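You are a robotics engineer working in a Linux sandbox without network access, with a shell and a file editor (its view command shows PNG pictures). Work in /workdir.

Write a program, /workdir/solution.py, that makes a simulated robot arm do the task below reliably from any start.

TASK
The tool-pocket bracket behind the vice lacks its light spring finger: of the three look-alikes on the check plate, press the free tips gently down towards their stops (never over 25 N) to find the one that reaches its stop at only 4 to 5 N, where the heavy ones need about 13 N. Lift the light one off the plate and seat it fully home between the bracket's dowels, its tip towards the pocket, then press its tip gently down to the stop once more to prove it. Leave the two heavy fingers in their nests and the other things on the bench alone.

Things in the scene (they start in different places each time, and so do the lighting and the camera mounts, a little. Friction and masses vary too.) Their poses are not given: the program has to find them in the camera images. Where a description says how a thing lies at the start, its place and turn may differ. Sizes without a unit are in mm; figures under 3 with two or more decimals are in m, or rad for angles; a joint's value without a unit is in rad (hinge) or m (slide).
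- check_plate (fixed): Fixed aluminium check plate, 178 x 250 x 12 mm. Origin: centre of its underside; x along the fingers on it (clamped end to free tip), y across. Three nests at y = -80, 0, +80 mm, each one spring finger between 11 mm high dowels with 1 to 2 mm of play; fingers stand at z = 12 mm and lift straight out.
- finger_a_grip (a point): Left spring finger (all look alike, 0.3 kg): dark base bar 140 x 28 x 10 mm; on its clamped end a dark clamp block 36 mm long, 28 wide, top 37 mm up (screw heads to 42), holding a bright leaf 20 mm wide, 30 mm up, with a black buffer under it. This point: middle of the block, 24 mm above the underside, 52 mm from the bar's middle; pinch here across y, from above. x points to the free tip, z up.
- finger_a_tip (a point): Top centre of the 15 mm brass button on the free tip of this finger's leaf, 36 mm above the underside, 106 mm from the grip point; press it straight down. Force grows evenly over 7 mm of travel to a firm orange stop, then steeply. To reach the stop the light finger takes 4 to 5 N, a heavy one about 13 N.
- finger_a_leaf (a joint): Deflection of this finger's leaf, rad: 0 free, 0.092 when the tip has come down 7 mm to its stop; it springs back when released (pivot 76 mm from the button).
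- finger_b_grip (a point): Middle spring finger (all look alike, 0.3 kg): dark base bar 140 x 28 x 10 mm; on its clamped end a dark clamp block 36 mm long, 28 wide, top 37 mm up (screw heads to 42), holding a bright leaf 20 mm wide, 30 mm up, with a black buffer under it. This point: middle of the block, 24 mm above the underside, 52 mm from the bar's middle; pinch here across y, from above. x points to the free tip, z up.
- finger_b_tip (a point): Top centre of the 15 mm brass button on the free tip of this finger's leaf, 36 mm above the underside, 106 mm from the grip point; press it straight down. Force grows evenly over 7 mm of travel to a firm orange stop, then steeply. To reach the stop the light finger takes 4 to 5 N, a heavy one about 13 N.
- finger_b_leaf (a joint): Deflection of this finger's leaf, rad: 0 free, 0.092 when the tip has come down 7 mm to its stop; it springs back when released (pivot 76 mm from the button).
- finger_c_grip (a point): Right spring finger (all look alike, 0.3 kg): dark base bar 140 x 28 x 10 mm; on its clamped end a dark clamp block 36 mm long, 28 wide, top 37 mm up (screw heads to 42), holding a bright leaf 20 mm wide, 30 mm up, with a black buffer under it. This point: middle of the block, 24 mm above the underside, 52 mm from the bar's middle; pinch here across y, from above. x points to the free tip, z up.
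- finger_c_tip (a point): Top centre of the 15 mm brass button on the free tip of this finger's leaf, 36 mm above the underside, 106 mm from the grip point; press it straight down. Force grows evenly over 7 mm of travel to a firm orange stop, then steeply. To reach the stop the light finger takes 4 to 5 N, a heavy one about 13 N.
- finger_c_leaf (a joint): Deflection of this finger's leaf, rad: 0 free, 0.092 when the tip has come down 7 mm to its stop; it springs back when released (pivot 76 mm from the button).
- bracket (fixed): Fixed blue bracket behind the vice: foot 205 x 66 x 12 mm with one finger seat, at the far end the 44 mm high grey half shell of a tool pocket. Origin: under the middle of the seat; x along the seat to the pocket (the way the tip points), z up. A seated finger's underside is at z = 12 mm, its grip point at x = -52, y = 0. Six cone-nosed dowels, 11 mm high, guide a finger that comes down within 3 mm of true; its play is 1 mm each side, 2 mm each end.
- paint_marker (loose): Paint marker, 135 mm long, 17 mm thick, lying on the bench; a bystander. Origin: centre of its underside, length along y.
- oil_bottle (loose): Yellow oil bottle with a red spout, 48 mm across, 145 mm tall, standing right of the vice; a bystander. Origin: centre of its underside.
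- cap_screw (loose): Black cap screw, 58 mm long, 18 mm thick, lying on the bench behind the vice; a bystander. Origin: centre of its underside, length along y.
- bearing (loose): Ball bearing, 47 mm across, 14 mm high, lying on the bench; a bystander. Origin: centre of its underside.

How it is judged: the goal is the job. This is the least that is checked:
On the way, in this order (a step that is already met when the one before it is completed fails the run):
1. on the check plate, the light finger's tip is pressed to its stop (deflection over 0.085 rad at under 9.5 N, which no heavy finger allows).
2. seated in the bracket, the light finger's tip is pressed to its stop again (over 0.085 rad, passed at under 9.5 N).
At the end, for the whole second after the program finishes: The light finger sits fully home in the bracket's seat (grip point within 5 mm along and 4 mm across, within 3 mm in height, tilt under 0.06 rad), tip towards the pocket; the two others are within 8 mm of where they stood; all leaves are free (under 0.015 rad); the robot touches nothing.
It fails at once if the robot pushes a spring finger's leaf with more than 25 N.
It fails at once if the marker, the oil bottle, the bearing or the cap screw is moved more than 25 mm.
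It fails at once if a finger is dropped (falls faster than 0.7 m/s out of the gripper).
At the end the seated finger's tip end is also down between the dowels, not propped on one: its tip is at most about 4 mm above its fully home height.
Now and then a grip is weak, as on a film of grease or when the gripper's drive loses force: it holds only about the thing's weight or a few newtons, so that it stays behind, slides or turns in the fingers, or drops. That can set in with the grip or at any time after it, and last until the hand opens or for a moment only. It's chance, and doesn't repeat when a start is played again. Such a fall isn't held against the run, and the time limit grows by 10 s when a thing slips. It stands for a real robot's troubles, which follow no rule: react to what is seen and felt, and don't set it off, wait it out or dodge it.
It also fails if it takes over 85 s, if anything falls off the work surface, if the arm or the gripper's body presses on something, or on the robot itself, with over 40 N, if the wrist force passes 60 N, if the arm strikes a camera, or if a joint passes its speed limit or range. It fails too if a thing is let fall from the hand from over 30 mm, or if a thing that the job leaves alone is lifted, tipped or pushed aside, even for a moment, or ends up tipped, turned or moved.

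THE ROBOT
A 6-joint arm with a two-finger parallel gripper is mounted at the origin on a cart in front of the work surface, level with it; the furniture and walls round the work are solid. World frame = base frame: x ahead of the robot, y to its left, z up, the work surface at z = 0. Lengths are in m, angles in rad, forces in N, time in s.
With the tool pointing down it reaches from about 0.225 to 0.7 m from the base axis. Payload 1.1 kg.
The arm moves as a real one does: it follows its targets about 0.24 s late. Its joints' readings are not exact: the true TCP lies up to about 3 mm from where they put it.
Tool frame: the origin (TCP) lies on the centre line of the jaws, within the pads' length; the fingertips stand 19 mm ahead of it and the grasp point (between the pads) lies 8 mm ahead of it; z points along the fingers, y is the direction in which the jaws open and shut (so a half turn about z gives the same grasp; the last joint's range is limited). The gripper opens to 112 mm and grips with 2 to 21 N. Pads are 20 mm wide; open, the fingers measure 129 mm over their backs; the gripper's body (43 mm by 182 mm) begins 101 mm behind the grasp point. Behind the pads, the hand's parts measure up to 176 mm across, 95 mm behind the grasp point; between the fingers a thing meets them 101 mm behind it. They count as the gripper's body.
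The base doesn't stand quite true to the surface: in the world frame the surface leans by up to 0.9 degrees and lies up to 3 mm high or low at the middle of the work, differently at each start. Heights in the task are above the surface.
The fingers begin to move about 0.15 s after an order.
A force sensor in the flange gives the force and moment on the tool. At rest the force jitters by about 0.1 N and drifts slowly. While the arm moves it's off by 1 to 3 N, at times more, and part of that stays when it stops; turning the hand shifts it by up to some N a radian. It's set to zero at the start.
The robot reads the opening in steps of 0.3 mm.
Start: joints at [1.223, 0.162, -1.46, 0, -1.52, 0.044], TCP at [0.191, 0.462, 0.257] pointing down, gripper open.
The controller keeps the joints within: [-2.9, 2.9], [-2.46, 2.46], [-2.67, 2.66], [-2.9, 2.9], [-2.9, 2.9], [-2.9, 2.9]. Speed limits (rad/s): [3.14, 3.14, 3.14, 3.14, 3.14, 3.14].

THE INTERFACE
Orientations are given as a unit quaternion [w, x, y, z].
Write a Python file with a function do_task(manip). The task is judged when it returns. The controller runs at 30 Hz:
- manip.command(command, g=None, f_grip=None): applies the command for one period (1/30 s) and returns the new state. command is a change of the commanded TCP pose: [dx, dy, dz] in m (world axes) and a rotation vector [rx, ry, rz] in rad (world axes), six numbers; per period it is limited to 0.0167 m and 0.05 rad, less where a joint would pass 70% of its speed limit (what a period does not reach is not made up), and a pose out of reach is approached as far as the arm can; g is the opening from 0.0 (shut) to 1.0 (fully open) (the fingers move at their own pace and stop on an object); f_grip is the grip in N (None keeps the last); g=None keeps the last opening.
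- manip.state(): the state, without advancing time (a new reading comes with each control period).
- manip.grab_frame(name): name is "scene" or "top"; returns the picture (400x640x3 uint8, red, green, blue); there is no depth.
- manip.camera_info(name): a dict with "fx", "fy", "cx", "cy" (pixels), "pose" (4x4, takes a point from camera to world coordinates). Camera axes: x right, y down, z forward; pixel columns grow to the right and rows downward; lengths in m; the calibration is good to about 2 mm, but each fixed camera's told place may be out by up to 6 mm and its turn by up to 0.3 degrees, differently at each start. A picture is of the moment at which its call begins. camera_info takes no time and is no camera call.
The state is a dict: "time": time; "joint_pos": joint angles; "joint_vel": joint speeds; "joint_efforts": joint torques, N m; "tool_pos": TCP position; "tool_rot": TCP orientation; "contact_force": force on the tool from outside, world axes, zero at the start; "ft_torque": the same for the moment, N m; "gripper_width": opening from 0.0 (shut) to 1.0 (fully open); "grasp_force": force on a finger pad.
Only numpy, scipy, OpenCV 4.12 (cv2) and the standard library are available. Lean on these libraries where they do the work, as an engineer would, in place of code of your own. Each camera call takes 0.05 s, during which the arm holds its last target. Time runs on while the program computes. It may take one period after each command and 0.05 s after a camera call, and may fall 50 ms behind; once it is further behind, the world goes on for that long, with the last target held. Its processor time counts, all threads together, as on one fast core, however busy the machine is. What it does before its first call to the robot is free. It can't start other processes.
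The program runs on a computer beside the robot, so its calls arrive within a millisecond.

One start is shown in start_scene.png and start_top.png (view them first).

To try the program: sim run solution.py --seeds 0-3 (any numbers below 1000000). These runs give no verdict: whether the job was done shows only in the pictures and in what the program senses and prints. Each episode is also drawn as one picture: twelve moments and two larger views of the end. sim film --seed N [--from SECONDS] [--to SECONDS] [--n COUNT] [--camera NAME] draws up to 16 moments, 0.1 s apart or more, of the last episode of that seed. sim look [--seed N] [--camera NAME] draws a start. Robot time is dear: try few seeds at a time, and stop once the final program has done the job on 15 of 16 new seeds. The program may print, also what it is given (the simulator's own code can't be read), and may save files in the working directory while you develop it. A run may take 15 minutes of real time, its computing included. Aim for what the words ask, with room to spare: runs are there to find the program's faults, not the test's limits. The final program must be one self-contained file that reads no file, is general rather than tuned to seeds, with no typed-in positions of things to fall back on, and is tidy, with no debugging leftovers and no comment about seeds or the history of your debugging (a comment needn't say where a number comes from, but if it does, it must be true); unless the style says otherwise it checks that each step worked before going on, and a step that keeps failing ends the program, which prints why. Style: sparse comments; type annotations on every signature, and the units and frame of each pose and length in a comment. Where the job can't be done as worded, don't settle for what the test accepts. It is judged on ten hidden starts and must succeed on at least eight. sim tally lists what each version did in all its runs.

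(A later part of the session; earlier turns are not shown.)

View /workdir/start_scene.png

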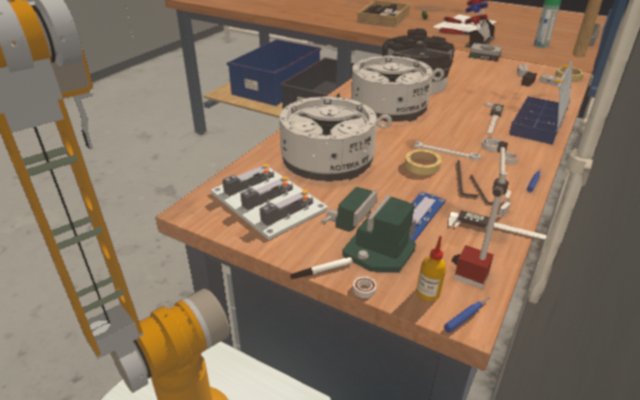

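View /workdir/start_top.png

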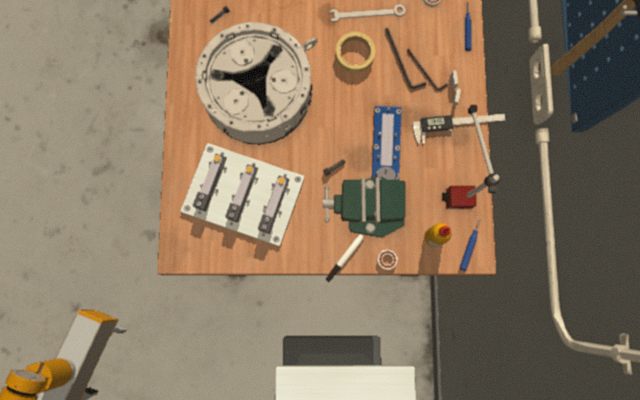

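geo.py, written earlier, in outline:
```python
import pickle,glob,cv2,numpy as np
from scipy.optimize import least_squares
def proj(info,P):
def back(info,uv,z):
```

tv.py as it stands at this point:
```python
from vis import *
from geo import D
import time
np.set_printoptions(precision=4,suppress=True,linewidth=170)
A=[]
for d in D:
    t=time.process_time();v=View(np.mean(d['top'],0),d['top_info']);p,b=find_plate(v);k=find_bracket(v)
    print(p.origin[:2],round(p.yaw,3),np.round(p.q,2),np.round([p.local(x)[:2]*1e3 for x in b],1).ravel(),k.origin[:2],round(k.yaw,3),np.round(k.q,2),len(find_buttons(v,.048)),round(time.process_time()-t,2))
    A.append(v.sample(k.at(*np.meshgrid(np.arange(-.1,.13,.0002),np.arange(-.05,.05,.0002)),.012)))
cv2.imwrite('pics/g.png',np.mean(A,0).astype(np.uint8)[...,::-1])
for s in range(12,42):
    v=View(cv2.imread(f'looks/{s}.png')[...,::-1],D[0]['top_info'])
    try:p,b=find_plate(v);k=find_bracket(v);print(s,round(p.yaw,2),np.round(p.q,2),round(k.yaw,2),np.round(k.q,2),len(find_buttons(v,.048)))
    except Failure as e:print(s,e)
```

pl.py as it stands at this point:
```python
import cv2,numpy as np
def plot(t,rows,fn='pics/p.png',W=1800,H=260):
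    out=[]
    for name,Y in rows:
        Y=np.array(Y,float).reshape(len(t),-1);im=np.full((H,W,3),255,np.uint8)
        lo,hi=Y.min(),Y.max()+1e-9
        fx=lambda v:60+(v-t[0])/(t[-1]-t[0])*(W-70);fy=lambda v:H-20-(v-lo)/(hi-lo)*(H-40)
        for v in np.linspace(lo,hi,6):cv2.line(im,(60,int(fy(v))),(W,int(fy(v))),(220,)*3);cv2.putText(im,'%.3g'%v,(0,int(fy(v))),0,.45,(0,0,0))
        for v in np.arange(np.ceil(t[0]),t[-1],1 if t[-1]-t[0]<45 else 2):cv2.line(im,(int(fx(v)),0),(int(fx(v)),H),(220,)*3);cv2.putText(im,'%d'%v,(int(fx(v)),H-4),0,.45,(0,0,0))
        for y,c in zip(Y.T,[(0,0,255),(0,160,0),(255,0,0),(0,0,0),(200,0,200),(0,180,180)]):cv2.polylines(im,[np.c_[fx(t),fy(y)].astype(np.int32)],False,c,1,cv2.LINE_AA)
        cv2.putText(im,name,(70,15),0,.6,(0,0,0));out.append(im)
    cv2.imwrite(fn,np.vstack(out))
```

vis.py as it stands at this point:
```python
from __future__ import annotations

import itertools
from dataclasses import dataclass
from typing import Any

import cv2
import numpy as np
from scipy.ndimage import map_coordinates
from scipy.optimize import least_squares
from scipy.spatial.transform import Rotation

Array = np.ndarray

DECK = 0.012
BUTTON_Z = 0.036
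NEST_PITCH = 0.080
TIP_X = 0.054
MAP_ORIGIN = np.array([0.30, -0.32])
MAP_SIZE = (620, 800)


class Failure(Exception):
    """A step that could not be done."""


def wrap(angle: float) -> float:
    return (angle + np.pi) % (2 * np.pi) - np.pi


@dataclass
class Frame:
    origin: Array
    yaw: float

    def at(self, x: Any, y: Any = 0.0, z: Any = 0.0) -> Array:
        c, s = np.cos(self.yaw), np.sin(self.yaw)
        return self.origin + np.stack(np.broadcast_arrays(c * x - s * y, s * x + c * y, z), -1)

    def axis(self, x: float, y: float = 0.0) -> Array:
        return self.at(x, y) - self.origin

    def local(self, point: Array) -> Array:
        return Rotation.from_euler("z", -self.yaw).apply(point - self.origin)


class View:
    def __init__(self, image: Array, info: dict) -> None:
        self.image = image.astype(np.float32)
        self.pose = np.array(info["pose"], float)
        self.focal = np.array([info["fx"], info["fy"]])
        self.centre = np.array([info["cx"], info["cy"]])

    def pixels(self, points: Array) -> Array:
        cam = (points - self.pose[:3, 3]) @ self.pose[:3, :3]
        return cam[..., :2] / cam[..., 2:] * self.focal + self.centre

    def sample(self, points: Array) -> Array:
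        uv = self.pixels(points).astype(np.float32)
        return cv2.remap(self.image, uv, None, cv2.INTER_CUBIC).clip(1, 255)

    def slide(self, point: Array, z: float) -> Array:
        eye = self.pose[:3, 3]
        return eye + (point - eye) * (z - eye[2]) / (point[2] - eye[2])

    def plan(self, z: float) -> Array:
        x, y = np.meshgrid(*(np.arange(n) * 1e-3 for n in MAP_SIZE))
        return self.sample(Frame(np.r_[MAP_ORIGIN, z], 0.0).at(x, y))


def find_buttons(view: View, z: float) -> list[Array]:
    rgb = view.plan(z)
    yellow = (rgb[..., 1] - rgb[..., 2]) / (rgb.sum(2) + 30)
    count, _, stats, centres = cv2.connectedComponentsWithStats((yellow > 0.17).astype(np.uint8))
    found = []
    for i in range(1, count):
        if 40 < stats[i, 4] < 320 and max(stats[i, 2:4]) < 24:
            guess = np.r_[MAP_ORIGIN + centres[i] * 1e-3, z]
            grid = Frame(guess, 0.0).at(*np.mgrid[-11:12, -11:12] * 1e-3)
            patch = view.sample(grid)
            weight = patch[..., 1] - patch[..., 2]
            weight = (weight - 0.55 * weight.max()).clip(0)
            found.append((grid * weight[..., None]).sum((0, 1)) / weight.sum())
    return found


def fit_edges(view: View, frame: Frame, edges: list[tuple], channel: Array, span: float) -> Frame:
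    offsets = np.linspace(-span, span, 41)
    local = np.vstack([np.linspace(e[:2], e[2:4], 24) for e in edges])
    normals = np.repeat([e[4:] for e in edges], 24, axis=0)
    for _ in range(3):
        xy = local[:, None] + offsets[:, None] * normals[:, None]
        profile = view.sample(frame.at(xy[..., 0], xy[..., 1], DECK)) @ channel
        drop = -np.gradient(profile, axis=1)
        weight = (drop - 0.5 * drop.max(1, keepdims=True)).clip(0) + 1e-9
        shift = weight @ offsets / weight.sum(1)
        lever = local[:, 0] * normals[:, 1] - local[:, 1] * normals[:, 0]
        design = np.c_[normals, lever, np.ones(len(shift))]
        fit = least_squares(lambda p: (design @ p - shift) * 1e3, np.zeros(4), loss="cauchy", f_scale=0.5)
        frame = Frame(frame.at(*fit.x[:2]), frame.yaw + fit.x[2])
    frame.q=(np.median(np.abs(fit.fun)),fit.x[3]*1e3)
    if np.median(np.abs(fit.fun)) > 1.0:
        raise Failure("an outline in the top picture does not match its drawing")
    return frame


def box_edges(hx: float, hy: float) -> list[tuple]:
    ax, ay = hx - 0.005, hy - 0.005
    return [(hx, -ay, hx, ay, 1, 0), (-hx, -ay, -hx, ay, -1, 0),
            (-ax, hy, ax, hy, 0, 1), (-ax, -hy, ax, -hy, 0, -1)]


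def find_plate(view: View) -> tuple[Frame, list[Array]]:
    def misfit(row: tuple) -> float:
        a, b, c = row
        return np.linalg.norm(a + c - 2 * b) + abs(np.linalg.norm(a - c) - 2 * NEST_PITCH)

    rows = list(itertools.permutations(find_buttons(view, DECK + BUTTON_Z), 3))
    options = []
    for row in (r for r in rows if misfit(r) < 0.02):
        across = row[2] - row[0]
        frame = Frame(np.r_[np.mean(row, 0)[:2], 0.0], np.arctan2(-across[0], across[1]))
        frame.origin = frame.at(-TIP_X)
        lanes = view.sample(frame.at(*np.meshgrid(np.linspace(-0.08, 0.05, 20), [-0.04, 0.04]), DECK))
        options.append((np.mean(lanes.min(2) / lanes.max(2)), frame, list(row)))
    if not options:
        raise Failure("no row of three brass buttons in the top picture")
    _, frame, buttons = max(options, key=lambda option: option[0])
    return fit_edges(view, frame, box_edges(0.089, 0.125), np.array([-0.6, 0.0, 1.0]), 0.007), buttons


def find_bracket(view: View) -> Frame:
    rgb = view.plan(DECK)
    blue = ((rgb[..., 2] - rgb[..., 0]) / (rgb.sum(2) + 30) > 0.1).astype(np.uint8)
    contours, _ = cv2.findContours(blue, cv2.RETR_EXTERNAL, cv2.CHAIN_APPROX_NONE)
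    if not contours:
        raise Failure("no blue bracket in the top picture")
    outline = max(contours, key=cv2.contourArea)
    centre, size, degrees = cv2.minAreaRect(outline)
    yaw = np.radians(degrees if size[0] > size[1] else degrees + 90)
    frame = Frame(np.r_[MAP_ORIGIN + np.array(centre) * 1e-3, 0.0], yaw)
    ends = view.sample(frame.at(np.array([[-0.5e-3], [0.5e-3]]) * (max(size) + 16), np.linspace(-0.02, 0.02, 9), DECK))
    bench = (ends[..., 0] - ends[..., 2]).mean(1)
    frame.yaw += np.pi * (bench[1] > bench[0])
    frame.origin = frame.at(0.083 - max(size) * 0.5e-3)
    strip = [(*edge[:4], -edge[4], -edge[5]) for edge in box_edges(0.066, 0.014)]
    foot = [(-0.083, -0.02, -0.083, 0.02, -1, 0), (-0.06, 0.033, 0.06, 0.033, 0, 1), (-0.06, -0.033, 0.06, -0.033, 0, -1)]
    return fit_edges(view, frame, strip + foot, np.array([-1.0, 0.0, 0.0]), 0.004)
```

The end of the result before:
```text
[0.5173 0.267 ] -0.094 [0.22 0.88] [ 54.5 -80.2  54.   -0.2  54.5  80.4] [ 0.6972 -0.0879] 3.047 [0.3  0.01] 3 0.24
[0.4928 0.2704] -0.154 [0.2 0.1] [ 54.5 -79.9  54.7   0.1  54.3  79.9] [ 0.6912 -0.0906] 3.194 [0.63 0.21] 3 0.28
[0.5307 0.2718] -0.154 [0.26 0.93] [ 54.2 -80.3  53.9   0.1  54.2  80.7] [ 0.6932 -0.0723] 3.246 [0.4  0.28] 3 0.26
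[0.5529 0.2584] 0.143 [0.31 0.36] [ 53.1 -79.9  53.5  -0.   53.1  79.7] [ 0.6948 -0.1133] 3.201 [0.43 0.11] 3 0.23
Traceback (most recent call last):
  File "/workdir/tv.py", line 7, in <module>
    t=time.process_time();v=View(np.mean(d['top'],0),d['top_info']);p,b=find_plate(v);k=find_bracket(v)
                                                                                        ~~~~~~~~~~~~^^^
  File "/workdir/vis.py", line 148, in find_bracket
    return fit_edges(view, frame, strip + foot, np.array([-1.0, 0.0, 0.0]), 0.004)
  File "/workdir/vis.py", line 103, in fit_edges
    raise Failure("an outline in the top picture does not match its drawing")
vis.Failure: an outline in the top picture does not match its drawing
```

```bash
cd /workdir; python3 -c "
from vis import *
from geo import D
o=[]
for i in (1,4,5,6):
  v=View(np.mean(D[i]['top'],0),D[i]['top_info']);r=v.plan(.012)[170:310,270:510];b=((r[...,2]-r[...,0])/(r.sum(2)+30)>.1)*255
  o.append(np.hstack([r,np.dstack([b]*3)]))
cv2.imwrite('pics/g.png',cv2.resize(np.vstack(o).astype(np.uint8),None,fx=2.5,fy=2.5)[...,::-1])"
```

View /workdir/pics/g.png

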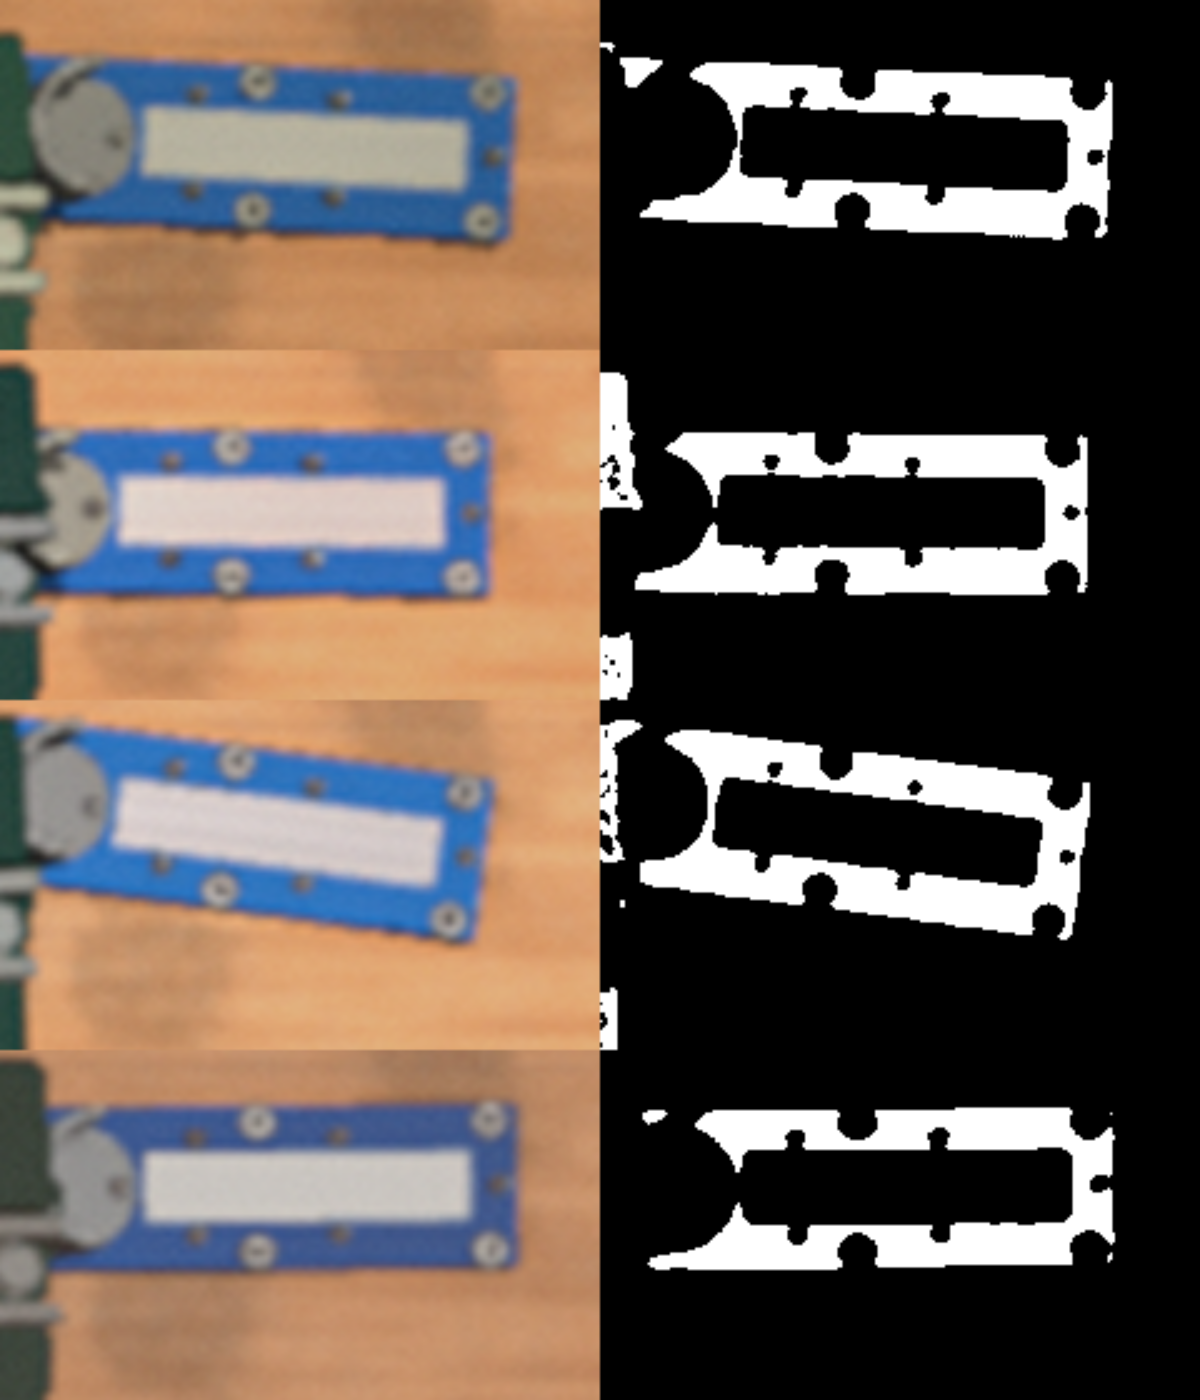

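```bash
cd /workdir; sed -i 's|blue = ((rgb\[..., 2\] - rgb\[..., 0\]) / (rgb.sum(2) + 30) > 0.1)|blue = ((rgb[..., 2] - rgb[..., :2].max(2)) / (rgb.sum(2) + 30) > 0.07)|' vis.py; python3 tv.py
cat > ex2b.py <<'E'
import pickle
def do_task(m):
    np.set_printoptions(precision=4,suppress=True,linewidth=170)
    R=Rotation
    v=View(np.mean([m.grab_frame('top') for _ in range(3)],0),m.camera_info('top'));P,B=find_plate(v);K=find_bracket(v)
    s=m.state();p=np.array(s['tool_pos']);r=R.from_quat(s['tool_rot'],scalar_first=True)
    L=[]
    def step(p2,r2,**k):
        nonlocal p,r,s
        s=m.command(np.r_[p2-p,(r2*r.inv()).as_rotvec()],**k);p,r=p2,r2
        L.append(dict(s,cp=p.copy()));return s
    def go(p2,T,r2=None,w=10,**k):
        r2=r2 or r;p0,r0=p,r;rv=(r2*r0.inv()).as_rotvec();n=int(T*30)
        for i in range(1,n+1):
            u=i/n;u=u*u*(3-2*u);step(p0+u*(np.array(p2)-p0),R.from_rotvec(u*rv)*r0,**k)
        for i in range(w):step(p,r)
    def ori(yaw,t=0):return R.from_euler('z',yaw)*R.from_euler('y',t)*R.from_euler('x',np.pi)
    def touch(d,vel,F,lim=.04,th=2.):
        d=np.array(d,float);f0=np.mean([x['contact_force'] for x in L[-4:]],0);p0=p
        while (p-p0)@d<lim and -(s['contact_force']-f0)@d<th:step(p+d*vel/30,r)
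        c=np.array(s['tool_pos']);print(round(s['time'],2),'touch',F.local(c)*1e3,'lead',(p-c)@d*1e3)
        step(c-d*.002,r);go(p,.1,w=6);return c
    go(P.at(-.072,.04,.10),2,ori(P.yaw),w=30,g=0,f_grip=21)
    print(s['tool_pos']-p,(R.from_quat(s['tool_rot'],scalar_first=True)*r.inv()).as_rotvec());p=np.array(s['tool_pos']);r=R.from_quat(s['tool_rot'],scalar_first=True)
    go(P.at(-.072,.04,.042),.7,ori(P.yaw));c=touch([0,0,-1],.012,P);z=c[2]-.031;P.origin[2]=z
    go(P.at(-.118,.04,.036),.6,w=0);go(P.at(-.118,.04,.024),.4);c=touch(P.axis(1),.012,P);P.origin=P.at(P.local(c)[0]+.099)
    go(P.at(-.118,.04,.036),.3,w=0);go(P.at(-.118,.15,.036),.7,w=0);go(P.at(-.05,.15,.036),.6,w=0);go(P.at(-.05,.15,.024),.4);c=touch(P.axis(0,-1),.012,P);P.origin=P.at(0,P.local(c)[1]-.1335)
    go(P.at(-.05,.14,.085),.6,w=0)
    for y in (.08,0,-.08):
        go(P.at(.054,y,.08),.8,w=0);go(P.at(.054,y,.072),.3);touch([0,0,-1],.008,P,.016,9);go(P.at(.054,y,.08),.4,w=0)
    go(P.at(.054,-.08,.12),.4,w=0);go(P.at(.11,-.04,.12),.5,w=0);go(P.at(.11,-.04,.055),.6,w=0)
    go(P.at(.075,-.04,.055),.4);touch([0,0,-1],.02,P)
    go(P.at(.106,-.04,.04),.4,w=0);go(P.at(.106,-.04,.025),.4);touch(P.axis(-1),.006,P)
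    go(P.at(.106,-.04,.17),.8,w=0)
    off=P.origin-find_plate(v)[0].origin;print(off);K.origin=K.origin+off
    go(K.at(0,0,.17),1.5,ori(K.yaw-np.pi),w=0);go(K.at(-.012,0,.042),1);c=touch([0,0,-1],.012,K);K.origin[2]=c[2]-.031
    go(K.at(-.012,0,.033),.3);touch(K.axis(0,1),.008,K,.015);go(K.at(-.012,0,.033),.3);touch(K.axis(0,-1),.008,K,.015)
    go(K.at(-.055,0,.033),.6);touch(K.axis(-1),.008,K,.015)
    go(K.at(.045,0,.033),1);touch(K.axis(0,1),.008,K,.015);go(K.at(.045,0,.033),.3);touch(K.axis(0,-1),.008,K,.015)
    go(K.at(0,0,.06),.5,g=.6);go(K.at(-.012,.004,.06),.3);go(K.at(-.012,.004,.033),.6);go(p,.8,g=0,f_grip=2);print(s['gripper_width']*112,s['grasp_force']);go(p,.4,g=.6)
    go(K.at(0,0,.1),.6)
    pickle.dump(L,open('data/ex2.pk','wb'))
E
cat vis.py ex2b.py > ex2.py; sim run ex2.py --seeds 0; python3 -c "
import pickle,numpy as np;from pl import *
L=pickle.load(open('data/ex2.pk','rb'));G=lambda k:np.array([s[k] for s in L])
P=G('tool_pos');e=np.clip((P-np.roll(G('cp'),7,0))*1e3,-4,4)
plot(G('time'),[('F',G('contact_force')),('M',G('ft_torque')),('e',e),('w',G('gripper_width')),('z',P[:,2].clip(0,.09))])"
```

View /workdir/pics/p.png

```text
[0.5173 0.267 ] -0.094 [0.22 0.88] [ 54.5 -80.2  54.   -0.2  54.5  80.4] [ 0.6972 -0.0879] 3.047 [0.31 0.01] 3 0.26
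[0.4928 0.2704] -0.154 [0.2 0.1] [ 54.5 -79.9  54.7   0.1  54.3  79.9] [ 0.6912 -0.0906] 3.194 [0.63 0.21] 3 0.26
[0.5307 0.2718] -0.154 [0.26 0.93] [ 54.2 -80.3  53.9   0.1  54.2  80.7] [ 0.6932 -0.0723] 3.246 [0.39 0.28] 3 0.27
[0.5529 0.2584] 0.143 [0.31 0.36] [ 53.1 -79.9  53.5  -0.   53.1  79.7] [ 0.6948 -0.1133] 3.201 [0.41 0.12] 3 0.28
[0.5057 0.2463] -0.07 [ 0.28 -0.05] [ 54.  -80.2  53.7  -0.4  53.7  79.4] [ 0.6819 -0.0853] 3.153 [0.59 0.08] 3 0.32
[0.5008 0.2187] -0.283 [ 0.14 -0.21] [ 54.  -79.4  54.4  -0.   54.4  79.8] [ 0.6805 -0.0971] 3.272 [0.48 0.1 ] 3 0.29
[0.5545 0.2294] -0.268 [0.14 0.58] [ 54.3 -79.9  55.1  -0.   55.1  80.1] [ 0.6927 -0.0954] 3.128 [0.47 0.35] 3 0.3
[0.5484 0.2736] 0.066 [0.29 0.86] [ 53.2 -80.9  54.   -0.5  53.9  79.9] [ 0.6948 -0.0993] 3.02 [ 0.33 -0.01] 3 0.29
[0.4751 0.2191] 0.09 [0.23 0.27] [ 54.  -80.   53.8   0.2  54.5  79.8] [ 0.6873 -0.1278] 3.042 [0.34 0.17] 3 0.24
[0.4982 0.2603] -0.164 [0.26 0.13] [ 53.9 -79.4  53.8   0.4  54.5  80.1] [ 0.716  -0.0081] 3.145 [ 0.4  -0.19] 3 0.3
[0.5002 0.2087] -0.071 [0.19 0.26] [ 54.2 -80.6  54.2  -0.6  54.4  79.5] [ 0.6922 -0.1208] 3.259 [0.59 0.52] 3 0.28
[0.5258 0.2616] 0.082 [ 0.26 -0.01] [ 54.  -79.2  54.3   0.5  53.5  79.7] [ 0.6784 -0.1031] 3.036 [0.37 0.25] 3 0.28
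12 -0.03 [ 0.34 -1.31] 3.2 [ 0.41 -0.09] 3
13 0.27 [0.3  0.87] 3.18 [0.55 0.37] 3
14 0.23 [0.19 0.66] 3.23 [0.5  0.61] 3
15 0.12 [0.28 0.97] 2.98 [0.4  0.46] 3
16 0.29 [ 0.49 -1.5 ] 3.22 [0.55 0.05] 3
17 0.16 [0.17 1.91] 3.19 [ 0.49 -0.15] 3
18 -0.3 [ 0.28 -1.57] 3.07 [ 0.5  -0.21] 3
19 -0.03 [ 0.27 -1.63] 3.26 [0.57 0.08] 3
20 0.2 [0.33 0.43] 3.21 [0.53 0.33] 5
21 -0.06 [ 0.28 -1.09] 3.14 [0.55 0.48] 3
22 0.0 [ 0.32 -1.83] 3.03 [ 0.45 -0.14] 3
23 0.05 [0.31 0.03] 3.16 [0.38 0.04] 3
24 -0.25 [0.23 0.78] 3.1 [ 0.4  -0.14] 4
25 0.06 [0.26 0.07] 3.19 [0.58 0.37] 3
26 -0.12 [ 0.25 -1.06] 3.04 [0.45 0.12] 3
27 -0.3 [ 0.21 -0.99] 3.25 [0.61 0.21] 3
28 0.11 [0.21 0.54] 3.13 [ 0.54 -0.13] 3
29 -0.17 [ 0.18 -0.63] 3.22 [0.55 0.07] 3
30 -0.02 [ 0.25 -0.94] 3.13 [ 0.55 -0.18] 3
31 0.42 [ 0.32 -1.07] 3.19 [ 0.48 -0.15] 3
32 0.05 [ 0.23 -0.27] 3.28 [0.63 0.32] 3
33 -0.19 [ 0.24 -0.56] 2.99 [ 0.52 -0.17] 3
34 -0.04 [0.28 0.34] 3.21 [ 0.34 -0.03] 3
35 0.05 [0.28 0.38] 3.11 [0.42 0.38] 3
36 0.08 [ 0.26 -0.74] 3.05 [0.46 0.13] 3
37 0.03 [ 0.27 -0.41] 3.11 [ 0.43 -0.1 ] 3
38 -0.17 [0.27 0.61] 2.95 [0.37 0.1 ] 3
39 0.27 [ 0.34 -0.75] 3.05 [ 0.47 -0.1 ] 3
40 -0.15 [0.25 0.71] 2.96 [0.44 0.13] 3
41 -0.06 [ 0.24 -0.35] 3.23 [0.38 0.08] 3
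seed 0: stopped at 54.53 s: joint 5 passed its speed limit (54.53 s, 0.13 s of it while the program computed)
  peaks (forces smoothed over 0.04 s; joint_speed as a share of its limit): {'wrist_N': 30.53, 'joint_speed': 1.1}
  printed:
    [ 0.0016 -0.0003  0.0001] [-0.003   0.0001 -0.0013]
    5.22 touch [-71.5577  39.7357  35.2477] lead 4.047663785674071
    8.55 touch [-102.529    39.254    23.9646] lead 4.528991141200995
    12.85 touch [-49.6422 133.8211  24.0576] lead 3.4211461571326494
    17.25 touch [54.7903 79.7834 62.1628] lead 6.42950152642488
    21.38 touch [54.9499 -0.1803 61.8137] lead 5.547077240763934
    25.58 touch [ 54.8545 -80.2599  59.0522] lead 3.318829423674119
    30.08 touch [ 75.9876 -40.0567  30.0723] lead 5.739004802912822
    33.08 touch [ 99.4998 -40.4481  25.0971] lead 2.6997563583091266
    [-0.0035  0.0007  0.0042]
    38.52 touch [-12.3216   0.5525  27.2535] lead 2.853478747462949
    40.75 touch [-12.356    6.8499  33.1171] lead 3.2834240669299906
    43.42 touch [-12.2915  -7.4298  33.0624] lead 6.17023135099814
    46.22 touch [-63.8707   0.6147  32.8975] lead 3.3959427918935985
    49.15 touch [44.7829  7.0845 32.9748] lead 3.048802056912545
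    51.75 touch [44.666  -7.1927 33.0743] lead 5.873981274750685
seed 0 drawn, picture: /workdir/pics/film_14_0.png
1 run
Traceback (most recent call last):
  File "<string>", line 3, in <module>
    L=pickle.load(open('data/ex2.pk','rb'));G=lambda k:np.array([s[k] for s in L])
                  ~~~~^^^^^^^^^^^^^^^^^^^^
FileNotFoundError: [Errno 2] No such file or directory: 'data/ex2.pk'
```

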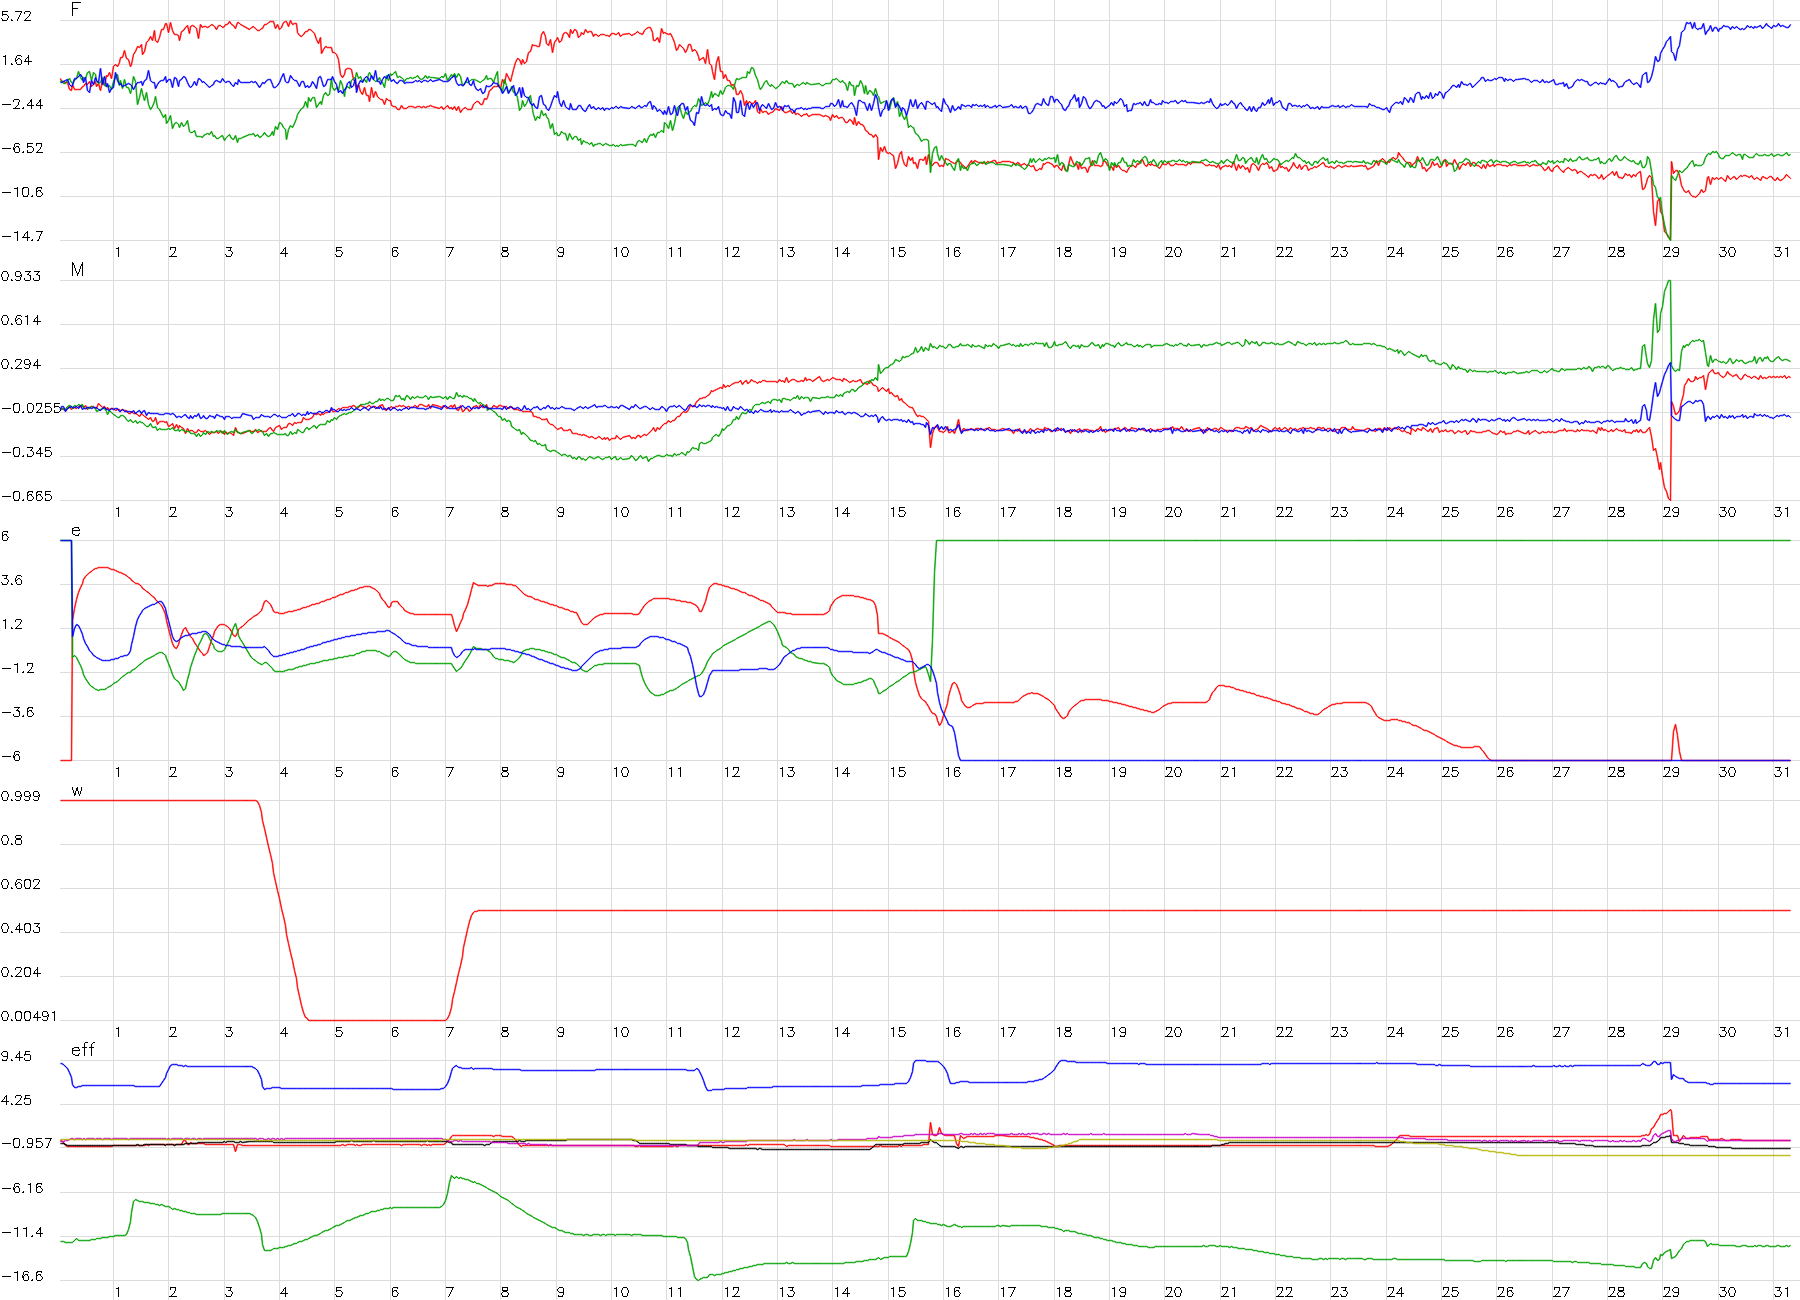

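```bash
cd /workdir; sim film --seed 0 --from 53.4 --to 54.53 --n 12
```

View /workdir/pics/film_14_0.png

```text
picture: /workdir/pics/part_0_0.png
```

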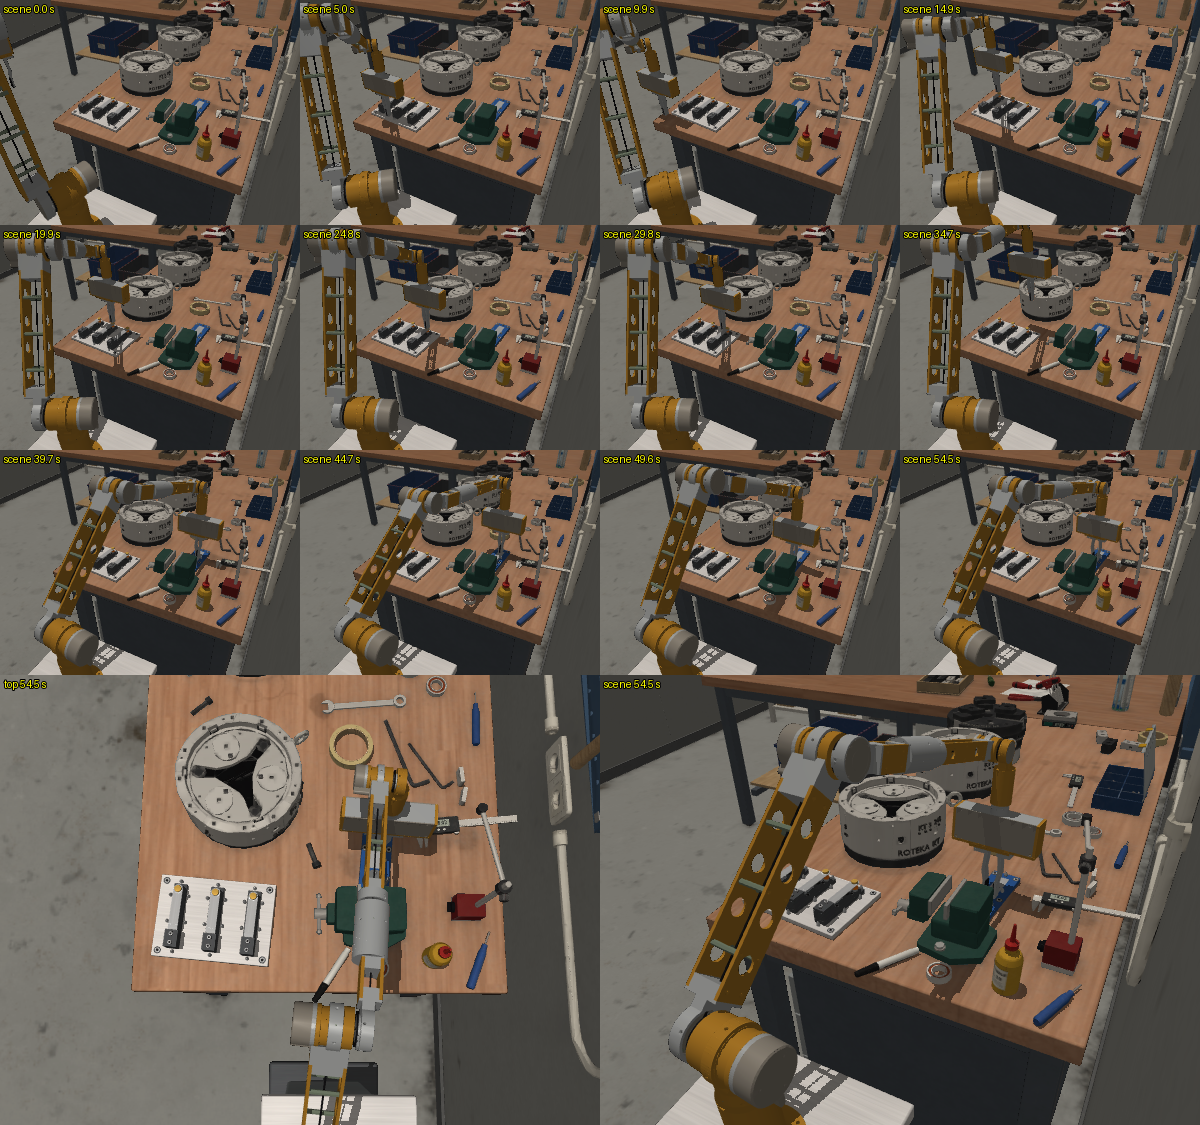

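View /workdir/pics/part_0_0.png

```bash
cd /workdir; python3 - <<'E'
s=open('ex2b.py').read().split('\n')
s=[l for l in s if not any(k in l for k in ('g=.6','.045,0,.033','P.at(.075','P.at(.106,-.04,.04)'))]
s='\n'.join(s).replace("go(P.at(.11,-.04,.055),.6,w=0)","pass")
open('ex2c.py','w').write(s)
E
cat vis.py ex2c.py > ex2.py; sim run ex2.py --seeds 1; cat > p2.py <<'E'
import pickle,numpy as np,sys;from pl import *
L=pickle.load(open('data/ex2.pk','rb'));L=[s for s in L if float(sys.argv[1])<s['time']<float(sys.argv[2])];G=lambda k:np.array([s[k] for s in L])
P=G('tool_pos');e=np.clip((P-np.roll(G('cp'),7,0))*1e3,-4,4)
plot(G('time'),[('F',G('contact_force')),('M',G('ft_torque')),('e',e),('qd',G('joint_vel')),('z',np.c_[P[:,2],G('cp')[:,2]].clip(0,.09))])
E
python3 p2.py 0 99
```

View /workdir/pics/p.png

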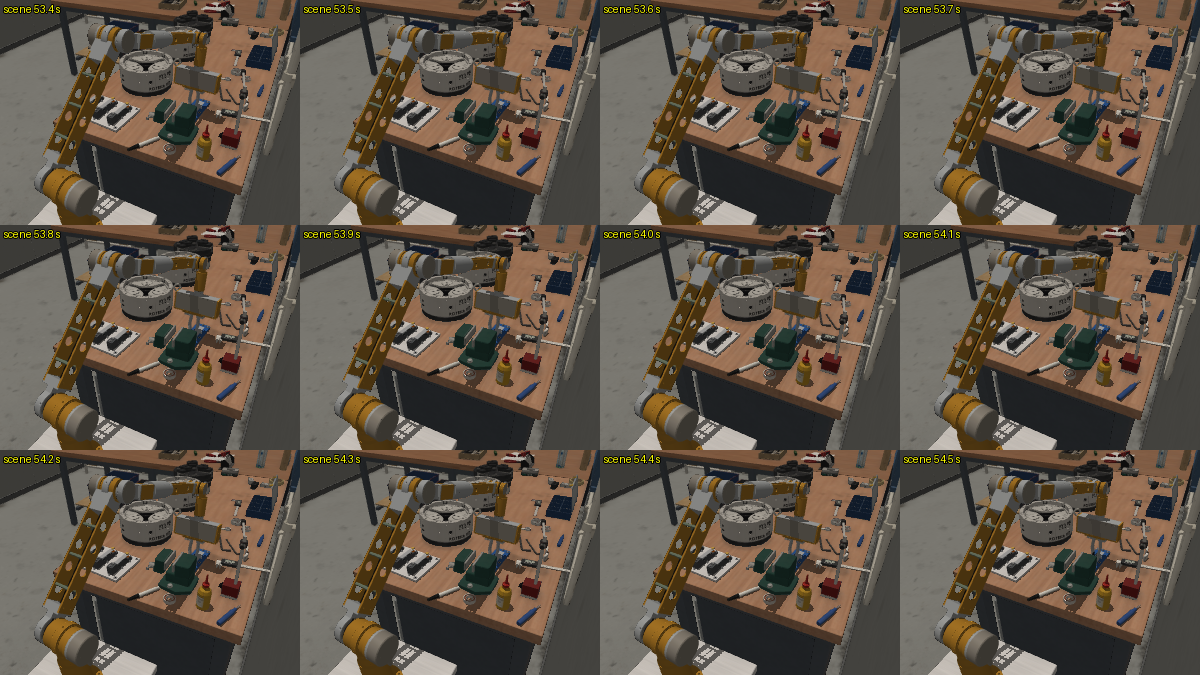

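```text
seed 1: ran (44.21 s, 0.23 s of it while the program computed)
  peaks (forces smoothed over 0.04 s; joint_speed as a share of its limit): {'wrist_N': 8.23, 'joint_speed': 0.21}
  printed:
    [ 0.0012 -0.0016  0.0017] [-0.0037  0.0005 -0.0031]
    5.44 touch [-71.5396  40.0435  31.6604] lead 2.8603670096404055
    9.51 touch [-92.3036  40.013   23.9914] lead 3.1036248138595557
    14.31 touch [-48.78   128.9656  24.0898] lead 4.565590476775187
    18.71 touch [55.7003 80.9689 61.148 ] lead 5.414692813573304
    22.91 touch [55.8973  0.9812 61.1149] lead 5.381541098226722
    27.11 touch [ 54.9795 -79.77    58.9052] lead 3.1719104565754996
    [ 0.0059 -0.0055  0.0007]
    34.01 touch [-12.7378   0.1047  27.4012] lead 4.201165462131114
    36.88 touch [-13.0112  10.2595  32.994 ] lead 4.9404653958316675
    38.94 touch [-12.3025  -3.9762  33.0753] lead 4.823813640802109
    41.64 touch [-64.0079   0.0407  32.9033] lead 2.458766930715329
seed 1 drawn, picture: /workdir/pics/film_15_1.png
1 run
```

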